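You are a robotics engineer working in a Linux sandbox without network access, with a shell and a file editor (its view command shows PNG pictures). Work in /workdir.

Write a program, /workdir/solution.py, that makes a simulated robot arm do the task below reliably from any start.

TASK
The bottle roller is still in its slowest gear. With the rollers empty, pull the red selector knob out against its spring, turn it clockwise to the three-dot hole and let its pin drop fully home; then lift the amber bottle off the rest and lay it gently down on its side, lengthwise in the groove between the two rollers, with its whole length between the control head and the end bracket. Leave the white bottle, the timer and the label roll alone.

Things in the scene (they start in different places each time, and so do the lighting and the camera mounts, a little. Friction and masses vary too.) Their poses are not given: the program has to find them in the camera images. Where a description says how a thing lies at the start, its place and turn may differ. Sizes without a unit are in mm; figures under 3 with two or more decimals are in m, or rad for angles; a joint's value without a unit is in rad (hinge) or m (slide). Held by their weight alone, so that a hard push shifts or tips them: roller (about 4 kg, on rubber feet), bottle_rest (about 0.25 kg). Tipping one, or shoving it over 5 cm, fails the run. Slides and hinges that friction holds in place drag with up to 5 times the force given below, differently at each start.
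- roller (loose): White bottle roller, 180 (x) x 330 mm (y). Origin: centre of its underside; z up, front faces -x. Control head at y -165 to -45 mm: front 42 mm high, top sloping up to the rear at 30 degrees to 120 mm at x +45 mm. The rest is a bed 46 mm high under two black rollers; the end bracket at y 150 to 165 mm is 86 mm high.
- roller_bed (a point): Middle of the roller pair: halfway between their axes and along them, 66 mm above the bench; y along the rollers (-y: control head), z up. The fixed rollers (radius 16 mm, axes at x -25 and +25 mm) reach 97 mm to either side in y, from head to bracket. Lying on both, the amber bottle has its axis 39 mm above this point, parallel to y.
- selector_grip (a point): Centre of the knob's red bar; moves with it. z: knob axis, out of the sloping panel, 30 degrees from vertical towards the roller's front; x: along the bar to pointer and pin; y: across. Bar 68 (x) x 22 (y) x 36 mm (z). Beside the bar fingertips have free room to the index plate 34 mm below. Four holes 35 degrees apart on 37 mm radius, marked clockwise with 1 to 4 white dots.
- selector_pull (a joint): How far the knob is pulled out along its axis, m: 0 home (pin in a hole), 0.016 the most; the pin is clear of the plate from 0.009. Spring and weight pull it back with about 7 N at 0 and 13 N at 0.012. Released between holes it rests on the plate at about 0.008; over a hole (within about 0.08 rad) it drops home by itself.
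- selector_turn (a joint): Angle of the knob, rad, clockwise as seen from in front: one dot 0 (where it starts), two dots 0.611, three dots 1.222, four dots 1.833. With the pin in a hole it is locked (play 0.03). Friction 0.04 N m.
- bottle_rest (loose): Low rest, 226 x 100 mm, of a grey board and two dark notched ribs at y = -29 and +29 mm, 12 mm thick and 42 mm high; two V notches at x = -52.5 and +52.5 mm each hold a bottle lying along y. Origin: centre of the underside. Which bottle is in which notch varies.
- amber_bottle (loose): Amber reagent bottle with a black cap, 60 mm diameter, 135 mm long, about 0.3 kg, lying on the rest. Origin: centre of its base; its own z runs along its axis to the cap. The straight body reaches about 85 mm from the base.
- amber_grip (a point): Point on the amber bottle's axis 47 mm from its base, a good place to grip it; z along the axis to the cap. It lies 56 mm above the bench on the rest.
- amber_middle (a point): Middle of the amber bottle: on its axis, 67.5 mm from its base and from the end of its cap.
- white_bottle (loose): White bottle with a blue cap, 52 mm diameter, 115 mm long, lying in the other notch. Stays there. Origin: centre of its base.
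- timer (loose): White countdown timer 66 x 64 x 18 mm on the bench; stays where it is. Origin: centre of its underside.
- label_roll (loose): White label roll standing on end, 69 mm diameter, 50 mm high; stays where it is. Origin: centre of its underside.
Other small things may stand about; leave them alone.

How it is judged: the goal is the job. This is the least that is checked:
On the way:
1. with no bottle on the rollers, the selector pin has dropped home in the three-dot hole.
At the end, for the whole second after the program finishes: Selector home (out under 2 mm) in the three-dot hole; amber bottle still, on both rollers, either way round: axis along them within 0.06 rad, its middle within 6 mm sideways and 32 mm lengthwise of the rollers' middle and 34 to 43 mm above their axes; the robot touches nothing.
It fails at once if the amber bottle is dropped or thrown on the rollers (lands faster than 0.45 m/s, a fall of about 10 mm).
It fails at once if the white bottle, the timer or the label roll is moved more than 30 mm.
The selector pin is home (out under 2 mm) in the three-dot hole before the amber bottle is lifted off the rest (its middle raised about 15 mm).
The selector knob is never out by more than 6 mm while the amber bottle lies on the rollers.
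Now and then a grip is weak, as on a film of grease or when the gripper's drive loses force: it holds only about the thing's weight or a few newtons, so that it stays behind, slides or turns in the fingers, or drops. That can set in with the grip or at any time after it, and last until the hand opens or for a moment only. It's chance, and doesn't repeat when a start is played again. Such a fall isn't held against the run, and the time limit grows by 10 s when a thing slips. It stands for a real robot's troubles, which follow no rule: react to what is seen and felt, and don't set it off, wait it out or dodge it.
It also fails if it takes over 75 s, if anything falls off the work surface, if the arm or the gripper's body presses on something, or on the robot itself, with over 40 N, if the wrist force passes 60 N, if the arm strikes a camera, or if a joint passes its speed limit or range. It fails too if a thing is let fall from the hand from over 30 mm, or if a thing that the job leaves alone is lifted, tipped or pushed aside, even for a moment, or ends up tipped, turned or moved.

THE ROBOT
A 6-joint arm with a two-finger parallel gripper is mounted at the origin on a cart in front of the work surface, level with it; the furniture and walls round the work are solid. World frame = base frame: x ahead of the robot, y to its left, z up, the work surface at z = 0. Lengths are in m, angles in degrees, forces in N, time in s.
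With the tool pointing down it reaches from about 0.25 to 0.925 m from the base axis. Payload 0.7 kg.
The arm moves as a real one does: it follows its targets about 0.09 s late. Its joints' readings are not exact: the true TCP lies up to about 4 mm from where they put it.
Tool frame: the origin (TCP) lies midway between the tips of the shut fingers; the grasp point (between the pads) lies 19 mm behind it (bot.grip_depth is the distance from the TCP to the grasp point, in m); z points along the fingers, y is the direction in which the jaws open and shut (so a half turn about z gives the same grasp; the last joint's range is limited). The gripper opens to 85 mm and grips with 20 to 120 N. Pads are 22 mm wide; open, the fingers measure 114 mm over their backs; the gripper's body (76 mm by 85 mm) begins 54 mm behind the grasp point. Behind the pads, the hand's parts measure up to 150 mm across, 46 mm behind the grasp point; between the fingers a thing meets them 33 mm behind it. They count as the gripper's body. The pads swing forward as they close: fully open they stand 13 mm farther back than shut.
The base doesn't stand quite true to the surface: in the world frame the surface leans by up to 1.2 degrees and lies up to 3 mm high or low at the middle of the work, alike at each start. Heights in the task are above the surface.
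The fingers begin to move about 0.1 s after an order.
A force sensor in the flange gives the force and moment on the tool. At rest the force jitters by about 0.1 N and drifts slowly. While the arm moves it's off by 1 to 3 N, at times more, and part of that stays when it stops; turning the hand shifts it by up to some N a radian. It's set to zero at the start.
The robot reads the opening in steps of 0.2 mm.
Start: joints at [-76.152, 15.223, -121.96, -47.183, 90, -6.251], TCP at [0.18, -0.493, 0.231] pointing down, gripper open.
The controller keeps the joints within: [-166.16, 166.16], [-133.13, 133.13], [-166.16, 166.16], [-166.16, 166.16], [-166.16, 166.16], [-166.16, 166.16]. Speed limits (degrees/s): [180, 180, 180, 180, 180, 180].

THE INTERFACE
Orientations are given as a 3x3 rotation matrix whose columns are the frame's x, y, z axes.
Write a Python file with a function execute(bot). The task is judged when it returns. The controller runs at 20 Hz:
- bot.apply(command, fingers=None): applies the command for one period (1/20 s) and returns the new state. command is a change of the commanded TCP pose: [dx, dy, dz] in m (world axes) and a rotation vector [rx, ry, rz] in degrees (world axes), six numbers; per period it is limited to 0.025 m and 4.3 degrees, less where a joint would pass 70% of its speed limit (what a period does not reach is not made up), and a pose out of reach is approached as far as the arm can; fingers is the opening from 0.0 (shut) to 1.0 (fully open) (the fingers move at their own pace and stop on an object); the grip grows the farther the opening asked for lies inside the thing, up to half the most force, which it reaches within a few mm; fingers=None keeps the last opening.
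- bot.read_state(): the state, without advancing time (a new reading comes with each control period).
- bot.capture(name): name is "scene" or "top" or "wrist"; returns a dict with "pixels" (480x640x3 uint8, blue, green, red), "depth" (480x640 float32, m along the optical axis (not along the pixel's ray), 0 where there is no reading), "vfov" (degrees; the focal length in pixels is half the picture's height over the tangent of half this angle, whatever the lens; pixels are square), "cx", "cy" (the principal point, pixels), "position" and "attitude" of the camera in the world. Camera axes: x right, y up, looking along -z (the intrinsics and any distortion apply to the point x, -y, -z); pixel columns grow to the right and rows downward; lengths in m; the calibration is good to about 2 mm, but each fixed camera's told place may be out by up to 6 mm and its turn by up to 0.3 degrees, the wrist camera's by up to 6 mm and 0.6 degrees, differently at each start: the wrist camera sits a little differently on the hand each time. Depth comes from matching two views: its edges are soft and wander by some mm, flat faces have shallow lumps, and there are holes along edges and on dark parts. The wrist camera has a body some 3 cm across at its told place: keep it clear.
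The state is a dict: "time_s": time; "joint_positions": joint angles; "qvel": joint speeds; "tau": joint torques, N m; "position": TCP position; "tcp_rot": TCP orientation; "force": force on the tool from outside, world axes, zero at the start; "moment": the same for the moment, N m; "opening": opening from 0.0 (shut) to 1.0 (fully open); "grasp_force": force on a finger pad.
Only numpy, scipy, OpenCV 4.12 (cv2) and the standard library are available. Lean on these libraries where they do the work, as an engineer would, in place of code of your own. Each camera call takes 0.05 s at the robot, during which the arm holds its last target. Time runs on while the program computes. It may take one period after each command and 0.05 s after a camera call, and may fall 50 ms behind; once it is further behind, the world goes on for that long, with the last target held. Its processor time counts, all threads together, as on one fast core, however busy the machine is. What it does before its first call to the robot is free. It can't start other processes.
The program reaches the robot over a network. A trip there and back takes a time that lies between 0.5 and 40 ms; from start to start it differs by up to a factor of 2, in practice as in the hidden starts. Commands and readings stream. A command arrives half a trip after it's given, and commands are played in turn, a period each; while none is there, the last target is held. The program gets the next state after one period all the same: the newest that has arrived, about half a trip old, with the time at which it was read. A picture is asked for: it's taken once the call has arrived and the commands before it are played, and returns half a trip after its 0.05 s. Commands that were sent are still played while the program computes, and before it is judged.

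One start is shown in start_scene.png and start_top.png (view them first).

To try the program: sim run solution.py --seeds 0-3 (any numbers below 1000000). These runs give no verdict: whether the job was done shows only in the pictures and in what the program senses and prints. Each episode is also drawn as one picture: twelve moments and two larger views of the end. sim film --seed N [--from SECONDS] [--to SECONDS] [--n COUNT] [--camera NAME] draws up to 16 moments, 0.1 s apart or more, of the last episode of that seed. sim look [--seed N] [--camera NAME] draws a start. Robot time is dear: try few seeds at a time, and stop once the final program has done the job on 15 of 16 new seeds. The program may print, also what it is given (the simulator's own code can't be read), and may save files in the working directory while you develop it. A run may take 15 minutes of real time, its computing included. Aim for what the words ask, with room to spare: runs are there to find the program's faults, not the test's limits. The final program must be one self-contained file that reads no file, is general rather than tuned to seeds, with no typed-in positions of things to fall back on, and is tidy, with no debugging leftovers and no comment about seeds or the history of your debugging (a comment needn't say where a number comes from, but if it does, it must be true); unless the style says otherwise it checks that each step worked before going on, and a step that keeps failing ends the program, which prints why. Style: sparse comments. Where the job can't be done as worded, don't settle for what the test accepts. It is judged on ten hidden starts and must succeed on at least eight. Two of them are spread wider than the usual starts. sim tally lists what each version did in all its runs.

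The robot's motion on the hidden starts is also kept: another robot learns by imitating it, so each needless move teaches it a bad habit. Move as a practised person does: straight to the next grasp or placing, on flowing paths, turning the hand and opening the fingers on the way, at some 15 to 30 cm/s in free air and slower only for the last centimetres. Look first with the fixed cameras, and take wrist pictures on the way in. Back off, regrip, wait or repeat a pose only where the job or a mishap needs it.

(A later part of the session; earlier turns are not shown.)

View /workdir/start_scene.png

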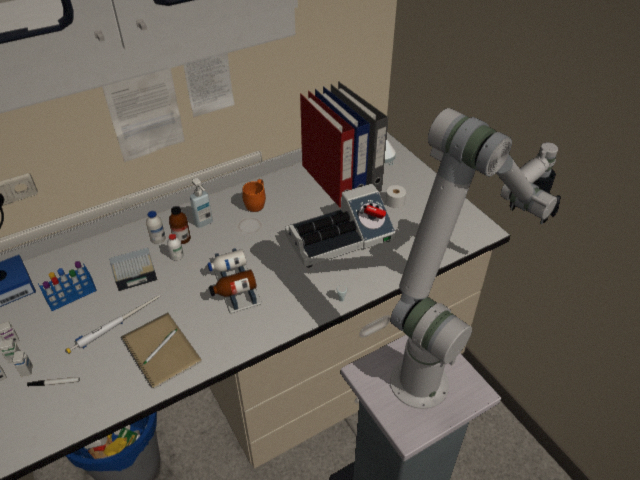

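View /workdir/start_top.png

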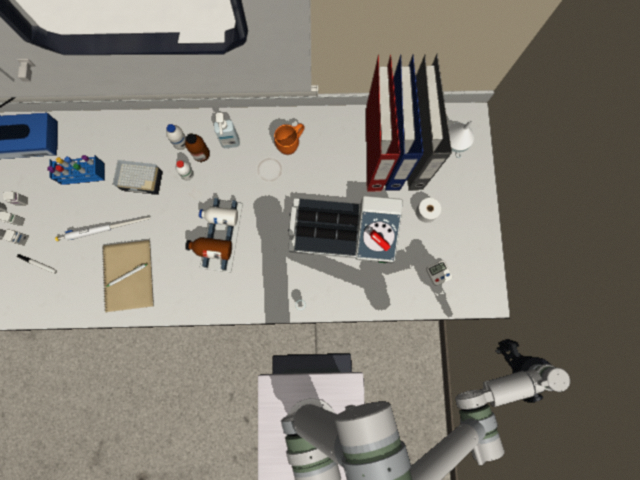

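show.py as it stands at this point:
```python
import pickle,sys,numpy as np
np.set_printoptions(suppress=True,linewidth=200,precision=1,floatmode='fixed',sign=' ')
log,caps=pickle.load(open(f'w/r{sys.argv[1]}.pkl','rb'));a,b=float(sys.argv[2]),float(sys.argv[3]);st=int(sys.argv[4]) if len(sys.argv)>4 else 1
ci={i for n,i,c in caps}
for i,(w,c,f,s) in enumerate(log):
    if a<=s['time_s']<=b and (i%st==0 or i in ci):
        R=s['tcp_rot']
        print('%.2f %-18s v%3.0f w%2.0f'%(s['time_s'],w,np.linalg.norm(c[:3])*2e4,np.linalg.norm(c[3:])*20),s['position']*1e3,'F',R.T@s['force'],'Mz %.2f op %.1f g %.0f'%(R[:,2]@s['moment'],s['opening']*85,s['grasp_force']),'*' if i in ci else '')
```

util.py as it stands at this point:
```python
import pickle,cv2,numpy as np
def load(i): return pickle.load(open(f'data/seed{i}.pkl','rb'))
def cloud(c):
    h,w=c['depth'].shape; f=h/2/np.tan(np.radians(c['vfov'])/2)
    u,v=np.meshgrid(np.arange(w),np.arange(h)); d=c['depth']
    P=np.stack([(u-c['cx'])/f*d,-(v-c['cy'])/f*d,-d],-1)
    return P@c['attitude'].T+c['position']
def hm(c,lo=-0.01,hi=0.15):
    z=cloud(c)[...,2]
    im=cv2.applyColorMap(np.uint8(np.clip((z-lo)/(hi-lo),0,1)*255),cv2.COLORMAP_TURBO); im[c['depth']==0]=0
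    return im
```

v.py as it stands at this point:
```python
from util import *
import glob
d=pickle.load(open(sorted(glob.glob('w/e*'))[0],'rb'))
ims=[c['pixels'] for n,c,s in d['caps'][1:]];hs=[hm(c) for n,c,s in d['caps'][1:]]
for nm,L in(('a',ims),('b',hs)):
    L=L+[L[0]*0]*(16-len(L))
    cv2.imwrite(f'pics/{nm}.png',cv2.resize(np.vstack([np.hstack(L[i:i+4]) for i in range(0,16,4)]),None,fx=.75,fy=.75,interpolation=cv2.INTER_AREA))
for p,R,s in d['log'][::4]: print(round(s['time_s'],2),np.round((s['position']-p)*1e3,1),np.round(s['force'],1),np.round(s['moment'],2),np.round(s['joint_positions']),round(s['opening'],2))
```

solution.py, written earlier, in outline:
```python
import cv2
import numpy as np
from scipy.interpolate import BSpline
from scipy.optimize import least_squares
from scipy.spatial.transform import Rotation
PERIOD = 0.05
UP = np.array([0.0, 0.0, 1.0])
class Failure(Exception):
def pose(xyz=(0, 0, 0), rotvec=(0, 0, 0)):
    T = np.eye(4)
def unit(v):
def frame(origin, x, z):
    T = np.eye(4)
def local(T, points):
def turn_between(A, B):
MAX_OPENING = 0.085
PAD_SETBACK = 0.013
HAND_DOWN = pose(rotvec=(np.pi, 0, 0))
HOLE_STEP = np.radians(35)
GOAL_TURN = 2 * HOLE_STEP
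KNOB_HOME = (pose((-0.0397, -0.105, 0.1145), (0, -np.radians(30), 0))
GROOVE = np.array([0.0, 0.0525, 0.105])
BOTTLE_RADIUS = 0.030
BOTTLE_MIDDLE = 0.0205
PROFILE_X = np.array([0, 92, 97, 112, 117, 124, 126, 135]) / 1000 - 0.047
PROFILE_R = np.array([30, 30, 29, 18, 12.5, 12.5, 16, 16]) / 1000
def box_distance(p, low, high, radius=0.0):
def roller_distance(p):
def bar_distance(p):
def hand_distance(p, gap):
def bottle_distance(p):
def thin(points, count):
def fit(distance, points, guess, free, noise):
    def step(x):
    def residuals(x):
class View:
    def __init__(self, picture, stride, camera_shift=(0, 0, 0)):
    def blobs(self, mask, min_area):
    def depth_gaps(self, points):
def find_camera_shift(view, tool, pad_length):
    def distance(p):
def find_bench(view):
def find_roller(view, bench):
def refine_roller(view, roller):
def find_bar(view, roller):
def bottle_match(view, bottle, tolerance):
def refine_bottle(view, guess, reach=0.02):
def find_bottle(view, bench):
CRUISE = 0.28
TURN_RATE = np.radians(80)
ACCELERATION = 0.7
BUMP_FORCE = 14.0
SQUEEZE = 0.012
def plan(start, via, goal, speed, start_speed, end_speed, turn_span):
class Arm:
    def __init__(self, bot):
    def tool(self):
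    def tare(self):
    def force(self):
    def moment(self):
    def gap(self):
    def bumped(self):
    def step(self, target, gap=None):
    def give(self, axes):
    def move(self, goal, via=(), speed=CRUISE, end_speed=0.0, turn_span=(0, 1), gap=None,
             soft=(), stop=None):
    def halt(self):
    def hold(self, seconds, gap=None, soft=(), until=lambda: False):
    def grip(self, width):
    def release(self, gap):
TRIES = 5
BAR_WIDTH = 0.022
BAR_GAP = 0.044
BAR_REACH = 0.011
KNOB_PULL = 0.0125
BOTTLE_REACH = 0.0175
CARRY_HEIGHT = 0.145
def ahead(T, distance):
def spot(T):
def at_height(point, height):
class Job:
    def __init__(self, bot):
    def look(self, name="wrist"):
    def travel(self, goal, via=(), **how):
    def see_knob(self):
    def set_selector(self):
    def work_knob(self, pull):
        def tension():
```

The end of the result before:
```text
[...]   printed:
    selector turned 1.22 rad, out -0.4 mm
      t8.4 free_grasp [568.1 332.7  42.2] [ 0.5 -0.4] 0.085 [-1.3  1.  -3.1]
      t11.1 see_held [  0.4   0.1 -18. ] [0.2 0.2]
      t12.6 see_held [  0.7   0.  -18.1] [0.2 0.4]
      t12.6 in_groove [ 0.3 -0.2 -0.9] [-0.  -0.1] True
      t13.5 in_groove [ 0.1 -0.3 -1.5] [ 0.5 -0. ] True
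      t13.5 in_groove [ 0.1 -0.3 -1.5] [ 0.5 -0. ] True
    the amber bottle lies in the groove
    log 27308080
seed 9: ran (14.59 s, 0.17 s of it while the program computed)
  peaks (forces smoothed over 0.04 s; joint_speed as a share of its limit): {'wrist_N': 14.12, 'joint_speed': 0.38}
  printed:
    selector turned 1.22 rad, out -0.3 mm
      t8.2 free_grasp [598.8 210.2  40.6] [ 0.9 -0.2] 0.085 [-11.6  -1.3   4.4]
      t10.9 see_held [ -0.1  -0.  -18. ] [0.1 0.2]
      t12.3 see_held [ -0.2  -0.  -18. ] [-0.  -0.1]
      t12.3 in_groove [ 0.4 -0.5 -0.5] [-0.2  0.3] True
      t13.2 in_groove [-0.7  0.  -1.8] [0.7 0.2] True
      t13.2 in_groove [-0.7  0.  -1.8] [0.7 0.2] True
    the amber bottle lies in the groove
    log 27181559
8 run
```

```bash
cd /workdir; python3 show.py 29976906 3.2 6.3; python3 show.py 29976906 9.2 14 2; cat > v.py <<'E'
from util import *
import sys
from solution import View
log,caps=pickle.load(open(f'w/r{sys.argv[1]}.pkl','rb'))
L=[]
for n,i,c in caps[int(sys.argv[2]):int(sys.argv[2])+4]:
    v=View(c,2);m=np.dstack([v.smooth*80,(v.amber&v.smooth)*255,(v.red&v.smooth)*255]).astype('u1')
    L.append(np.vstack([c['pixels'],cv2.resize(m,(640,480),interpolation=0)]))
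cv2.imwrite('pics/a.png',cv2.resize(np.hstack(L),None,fx=.75,fy=.75))
E
python3 v.py 29976906 5
```

View /workdir/pics/a.png

```text
3.21 set_selector:478   v  0 w 0 [ 563.3 -175.4   97.2] F [ 5.5  4.0  1.9] Mz -0.08 op 43.9 g 0 
3.26 set_selector:478   v  0 w 0 [ 563.8 -175.4   96.1] F [ 4.4  3.6  2.4] Mz -0.08 op 43.9 g 0 
3.31 set_selector:478   v  0 w 0 [ 564.1 -175.3   96.0] F [ 4.7  3.6  0.8] Mz -0.06 op 39.2 g 0 
3.36 set_selector:478   v  0 w 0 [ 564.2 -175.3   96.1] F [ 5.0  3.5  0.8] Mz -0.07 op 31.9 g 0 
3.41 set_selector:478   v  0 w 0 [ 564.3 -175.3   96.2] F [ 5.2  5.5  1.0] Mz -0.06 op 24.7 g 1 
3.46 set_selector:478   v  0 w 0 [ 564.7 -175.8   96.7] F [ 2.7  3.7 -1.6] Mz -0.13 op 21.1 g 60 
3.51 work_knob:507      v 16 w 0 [ 564.7 -175.8   96.7] F [ 2.8  3.3 -2.0] Mz -0.13 op 21.1 g 60 
3.56 work_knob:507      v 38 w 0 [ 564.7 -175.8   96.7] F [ 2.5  3.4 -1.8] Mz -0.12 op 21.1 g 60 
3.61 work_knob:507      v 38 w 0 [ 564.7 -175.8   96.7] F [ 2.6  3.2 -1.9] Mz -0.14 op 21.1 g 60 
3.66 work_knob:507      v 38 w 0 [ 564.5 -175.7   96.8] F [ 4.0  6.8  9.1] Mz -0.12 op 21.1 g 59 
3.71 work_knob:507      v 38 w 0 [ 564.0 -175.6   97.7] F [ 1.8  8.9  8.6] Mz -0.11 op 21.1 g 59 
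3.76 work_knob:507      v 38 w 0 [ 563.2 -175.4   99.3] F [ 0.1  9.0  9.5] Mz -0.11 op 21.1 g 59 
3.81 work_knob:507      v 38 w 0 [ 562.3 -175.2  100.9] F [-2.6 11.1 10.5] Mz -0.11 op 21.1 g 59 
3.86 work_knob:507      v 38 w 0 [ 561.4 -175.0  102.5] F [-3.8 11.7 12.0] Mz -0.09 op 21.1 g 59 
3.91 work_knob:507      v 38 w 0 [ 560.5 -174.6  103.9] F [-4.3  9.4 13.7] Mz -0.03 op 21.1 g 59 
3.96 work_knob:507      v 16 w 0 [ 559.4 -174.0  105.1] F [-3.0  8.8 13.3] Mz 0.01 op 21.1 g 59 
4.01 work_knob:509      v  3 w 0 [ 558.6 -173.7  106.3] F [-2.4  8.8 14.3] Mz 0.03 op 21.1 g 59 
4.06 work_knob:509      v  3 w 0 [ 558.2 -173.7  107.0] F [-1.6  8.0 14.3] Mz 0.04 op 21.1 g 59 
4.11 work_knob:518      v  2 w 7 [ 558.1 -173.7  107.1] F [-1.7  8.5 14.2] Mz 0.04 op 21.1 g 59 
4.16 work_knob:518      v  2 w14 [ 558.1 -173.7  107.1] F [-1.5  8.5 14.1] Mz 0.01 op 21.1 g 59 
4.21 work_knob:518      v  2 w25 [ 558.1 -173.7  107.1] F [-0.7  8.9 14.8] Mz -0.23 op 21.1 g 59 
4.26 work_knob:518      v  2 w36 [ 558.1 -173.7  107.1] F [-1.1  8.2 15.3] Mz -0.25 op 21.1 g 59 
4.31 work_knob:518      v  2 w45 [ 558.1 -173.7  107.1] F [-1.2  8.3 14.6] Mz -0.26 op 21.1 g 59 
4.36 work_knob:518      v  2 w55 [ 558.1 -173.6  107.0] F [-0.1  7.1 14.7] Mz -0.26 op 21.1 g 59 
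4.41 work_knob:518      v  2 w62 [ 558.1 -173.6  107.0] F [-0.2  7.4 13.6] Mz -0.27 op 21.1 g 59 
4.46 work_knob:518      v  2 w63 [ 558.1 -173.6  107.0] F [-0.3  6.5 14.8] Mz -0.27 op 21.1 g 59 
4.51 work_knob:518      v  2 w63 [ 558.1 -173.5  106.9] F [  1.2   6.1  15.2] Mz -0.28 op 21.1 g 59 
4.56 work_knob:518      v  1 w63 [ 558.1 -173.5  106.9] F [  0.8   3.6  14.9] Mz -0.28 op 21.1 g 59 
4.61 work_knob:518      v  1 w63 [ 558.0 -173.4  106.8] F [  2.3   6.4  14.4] Mz -0.28 op 21.1 g 59 
4.66 work_knob:518      v  1 w63 [ 558.0 -173.4  106.8] F [  3.0   5.6  15.5] Mz -0.27 op 21.1 g 59 
4.71 work_knob:518      v  1 w63 [ 558.0 -173.3  106.8] F [  2.9   5.5  14.8] Mz -0.27 op 21.1 g 59 
4.76 work_knob:518      v  1 w63 [ 557.9 -173.2  106.8] F [  2.9   6.3  14.0] Mz -0.27 op 21.1 g 59 
4.81 work_knob:518      v  1 w63 [ 557.9 -173.2  106.8] F [  3.0   5.7  13.6] Mz -0.26 op 21.1 g 59 
4.86 work_knob:518      v  1 w63 [ 557.9 -173.1  106.8] F [  4.5   3.5  13.3] Mz -0.26 op 21.1 g 59 
4.91 work_knob:518      v  1 w63 [ 557.9 -173.0  106.8] F [  2.9   3.5  15.0] Mz -0.27 op 21.1 g 59 
4.96 work_knob:518      v  1 w63 [ 557.9 -173.0  106.7] F [  2.0   3.3  13.7] Mz -0.27 op 21.1 g 59 
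5.01 work_knob:518      v  1 w63 [ 557.9 -172.9  106.7] F [  2.1   1.9  14.5] Mz -0.26 op 21.1 g 59 
5.06 work_knob:518      v  1 w63 [ 557.9 -172.8  106.7] F [  2.0   0.8  14.7] Mz -0.26 op 21.1 g 59 
5.11 work_knob:518      v  1 w63 [ 557.9 -172.8  106.7] F [  1.8   1.3  15.0] Mz -0.25 op 21.1 g 59 
5.16 work_knob:518      v  1 w63 [ 557.9 -172.7  106.7] F [  3.1   0.5  14.8] Mz -0.26 op 21.1 g 59 
5.21 work_knob:518      v  1 w62 [ 557.9 -172.6  106.7] F [  3.6   0.4  15.1] Mz -0.26 op 21.1 g 59 
5.26 work_knob:518      v  0 w55 [ 557.9 -172.6  106.7] F [  4.5   0.7  14.3] Mz -0.26 op 21.1 g 59 
5.31 work_knob:518      v  0 w45 [ 558.0 -172.5  106.7] F [ 3.0 -0.8 14.3] Mz -0.25 op 21.1 g 59 
5.36 work_knob:518      v  0 w35 [ 558.0 -172.5  106.8] F [ 1.6 -1.6 14.0] Mz -0.24 op 21.1 g 59 
5.41 work_knob:518      v  0 w25 [ 558.0 -172.4  106.8] F [ 2.5 -1.7 14.5] Mz -0.23 op 21.1 g 59 
5.46 work_knob:518      v  0 w13 [ 558.0 -172.4  106.8] F [ 3.0 -1.2 14.1] Mz -0.22 op 21.1 g 59 
5.51 work_knob:518      v  0 w 7 [ 558.0 -172.4  106.8] F [ 2.9 -1.9 14.1] Mz -0.22 op 21.1 g 59 
5.56 work_knob:519      v 15 w 0 [ 558.0 -172.4  106.8] F [ 2.2 -2.5 14.5] Mz -0.20 op 21.1 g 59 
5.61 work_knob:519      v 28 w 0 [ 558.0 -172.4  106.8] F [ 2.3 -2.4 14.5] Mz -0.19 op 21.1 g 59 
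5.66 work_knob:519      v 28 w 0 [ 558.0 -172.4  106.8] F [ 1.6 -2.6 14.6] Mz -0.20 op 21.1 g 59 
5.71 work_knob:519      v 28 w 0 [ 558.0 -172.3  106.5] F [ 6.4 -3.4 13.8] Mz -0.20 op 21.1 g 59 
5.76 work_knob:519      v 28 w 0 [ 558.4 -172.4  105.9] F [ 5.2 -4.2 13.3] Mz -0.21 op 21.1 g 59 
5.81 work_knob:519      v 28 w 0 [ 558.9 -172.5  104.9] F [ 5.4 -5.5 12.4] Mz -0.21 op 21.1 g 59 
5.86 work_knob:519      v 28 w 0 [ 559.6 -172.7  103.8] F [ 5.0 -6.0 12.0] Mz -0.21 op 21.1 g 60 
5.91 work_knob:519      v 15 w 0 [ 560.2 -172.8  102.6] F [ 3.6 -7.6 10.7] Mz -0.21 op 21.1 g 60 
5.96 set_selector:480   v  0 w 0 [ 560.7 -173.0  101.6] F [ 3.9 -8.5 10.6] Mz -0.21 op 21.1 g 60 
6.01 set_selector:480   v  0 w 0 [ 561.1 -173.0  101.1] F [ 4.2 -9.2 11.1] Mz -0.21 op 21.1 g 60 
6.06 set_selector:480   v  0 w 0 [ 560.8 -173.9  100.9] F [ 2.5  1.0  2.0] Mz -0.01 op 25.8 g 0 
6.11 set_selector:480   v  0 w 0 [ 560.9 -174.0  101.2] F [ 1.6  0.0  1.4] Mz -0.02 op 33.1 g 0 
6.16 set_selector:480   v  0 w 0 [ 560.9 -174.1  101.4] F [ 1.5  0.4  1.9] Mz -0.02 op 40.6 g 0 
6.28 travel:458         v 35 w 0 [ 561.0 -174.2  101.5] F [ 2.0  0.3  1.0] Mz -0.02 op 43.9 g 0 *
9.29 pick:576           v 85 w 0 [ 586.8  296.0   50.4] F [ 5.1  6.6 -0.6] Mz -0.09 op 85.0 g 0 
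9.39 pick:576           v 17 w 0 [ 585.4  295.6   38.8] F [ 5.3  5.7 -0.1] Mz -0.09 op 85.0 g 0 
9.49 pick:579           v  0 w 0 [ 584.8  295.4   34.7] F [ 4.7  5.9 -0.5] Mz -0.08 op 85.0 g 0 
9.59 pick:579           v  0 w 0 [ 585.0  295.6   34.8] F [ 4.1  5.6 -0.7] Mz -0.08 op 74.0 g 0 
9.69 pick:579           v  0 w 0 [ 585.0  295.6   34.8] F [ 2.3  5.8 -3.4] Mz -0.09 op 59.9 g 2 
9.79 carry:619          v 28 w 0 [ 585.3  296.0   35.2] F [ 4.2  5.1 -4.3] Mz -0.07 op 58.0 g 64 
9.89 carry:619          v 81 w 0 [ 585.4  296.0   35.6] F [ 7.4  5.7 -4.5] Mz 0.35 op 58.0 g 70 
9.99 carry:619          v149 w 0 [ 582.7  294.9   38.8] F [ 3.8  5.1  4.1] Mz -0.09 op 58.0 g 90 
10.09 carry:619          v216 w 0 [ 582.3  294.7   52.4] F [ 3.6  5.0  5.1] Mz -0.08 op 58.0 g 90 
10.19 carry:619          v271 w 0 [ 581.4  294.1   73.1] F [ 6.3  4.4  3.6] Mz -0.09 op 58.0 g 90 
10.29 carry:619          v242 w 6 [ 581.5  288.5   98.0] F [ 4.9  4.5  3.3] Mz -0.09 op 58.0 g 90 
10.39 carry:619          v212 w13 [ 585.0  276.9  121.7] F [ 5.8  5.0  3.2] Mz -0.08 op 58.0 g 90 
10.49 carry:619          v251 w19 [ 588.1  259.3  135.1] F [ 4.3  4.2  2.8] Mz -0.09 op 58.0 g 90 
10.59 carry:619          v272 w21 [ 590.0  235.6  137.9] F [ 4.4  4.8  3.8] Mz -0.08 op 58.0 g 90 
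10.69 carry:619          v272 w21 [ 592.1  208.2  136.6] F [ 2.9  5.4  3.1] Mz -0.09 op 58.0 g 90 
10.79 carry:619          v272 w21 [ 595.3  180.8  136.2] F [ 3.9  6.7  4.0] Mz -0.08 op 58.0 g 90 
10.89 carry:619          v272 w21 [ 598.6  153.6  136.2] F [ 4.4  4.6  2.7] Mz -0.10 op 58.0 g 90 
10.99 carry:619          v272 w21 [ 601.7  126.6  136.2] F [ 6.8  6.1  4.1] Mz -0.08 op 58.0 g 90 
11.09 carry:619          v272 w20 [ 604.9   99.6  136.3] F [ 4.6  6.3  2.1] Mz -0.09 op 58.0 g 90 
11.19 carry:619          v248 w 9 [ 608.1   72.6  136.3] F [ 2.7  6.4  3.7] Mz -0.09 op 58.0 g 90 
11.29 carry:619          v182 w 1 [ 610.6   47.3  136.3] F [ 3.3  6.6  3.9] Mz -0.10 op 58.0 g 90 
11.41 lay:633            v164 w 3 [ 611.8   28.6  136.3] F [ 4.0  7.0  4.4] Mz -0.09 op 57.8 g 78 *
11.46 lay:633            v164 w 9 [ 612.0   25.0  136.4] F [ 5.9  6.5  3.3] Mz -0.09 op 57.8 g 71 
11.56 lay:633            v164 w12 [ 614.7   10.9  137.9] F [ 4.7  5.3  3.7] Mz -0.09 op 57.8 g 71 
11.66 lay:633            v144 w11 [618.0  -6.9 140.1] F [ 5.6  7.1  3.2] Mz -0.08 op 57.8 g 71 
11.76 lay:633            v134 w10 [620.5 -23.0 139.9] F [ 5.3  6.5  3.0] Mz -0.07 op 57.8 g 71 
11.86 lay:633            v163 w 2 [621.7 -34.1 132.0] F [ 2.6  5.9  1.8] Mz -0.08 op 57.8 g 71 
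11.96 lay:633            v156 w 0 [624.7 -40.7 118.2] F [ 3.1  7.0  0.9] Mz -0.09 op 57.8 g 71 
12.06 lay:633            v 93 w 0 [625.3 -43.1 102.3] F [ 3.4  5.6  3.4] Mz -0.09 op 57.8 g 71 
12.16 lay:633            v 28 w 0 [624.3 -43.2  90.4] F [ 4.7  5.9  2.7] Mz -0.09 op 57.8 g 71 
12.26 lay:635            v 12 w 0 [623.5 -43.1  85.5] F [ 4.9  6.3  3.3] Mz -0.08 op 57.8 g 71 
12.36 lay:635            v 12 w 0 [623.7 -43.1  85.1] F [ 3.9  6.0  0.9] Mz -0.12 op 57.8 g 71 
12.46 lay:635            v 12 w 0 [623.8 -43.1  84.7] F [ 3.0  4.6 -1.7] Mz -0.16 op 57.8 g 71 
12.56 lay:635            v 36 w 3 [624.0 -43.2  84.1] F [ 1.6  1.6 -7.1] Mz -0.25 op 57.8 g 72 
12.68 lay:633            v 12 w 4 [624.1 -43.1  84.0] F [ 2.0  2.0 -7.6] Mz -0.22 op 57.8 g 72 *
12.72 lay:633            v 15 w13 [624.1 -43.0  84.0] F [ 2.3  3.1 -7.3] Mz -0.20 op 57.8 g 72 
12.82 lay:633            v 24 w25 [624.2 -42.3  84.0] F [ 3.5  5.7 -3.1] Mz -0.13 op 57.8 g 72 
12.93 lay:633            v 22 w 5 [622.8 -41.8  83.5] F [ 3.3  5.8  1.7] Mz -0.09 op 57.8 g 71 
13.03 lay:633            v 25 w 0 [622.2 -41.7  84.5] F [ 3.6  6.4  2.7] Mz -0.09 op 57.8 g 71 
13.12 lay:635            v 12 w 0 [622.3 -41.7  84.9] F [ 3.8  6.8  2.9] Mz -0.09 op 57.8 g 71 
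13.22 lay:635            v 12 w 0 [622.3 -41.8  84.9] F [ 3.5  6.4  3.5] Mz -0.07 op 57.8 g 71 
13.32 lay:635            v 12 w 0 [623.2 -42.1  85.6] F [ 4.3  6.1  2.4] Mz -0.09 op 57.8 g 71 
13.43 lay:635            v 12 w 0 [623.9 -42.3  86.1] F [ 4.6  6.5  3.0] Mz -0.09 op 57.8 g 71 
13.53 lay:635            v 12 w 0 [623.7 -42.3  84.9] F [ 3.5  6.1  2.8] Mz -0.08 op 57.8 g 71 
13.62 lay:635            v 12 w 0 [623.4 -42.3  82.9] F [  3.9  -2.4 -10.2] Mz -0.17 op 57.8 g 72 
13.78 load_bottle:666    v  0 w 0 [623.8 -42.3  83.0] F [  3.7  -2.7 -12.0] Mz -0.11 op 57.8 g 73 *
13.88 load_bottle:666    v  0 w 0 [623.9 -42.2  82.9] F [ 4.3  6.8 -0.6] Mz -0.08 op 62.5 g 0 
13.98 load_bottle:668    v 17 w 0 [623.8 -42.2  82.8] F [ 4.2  6.8 -0.7] Mz -0.10 op 73.8 g 0
```

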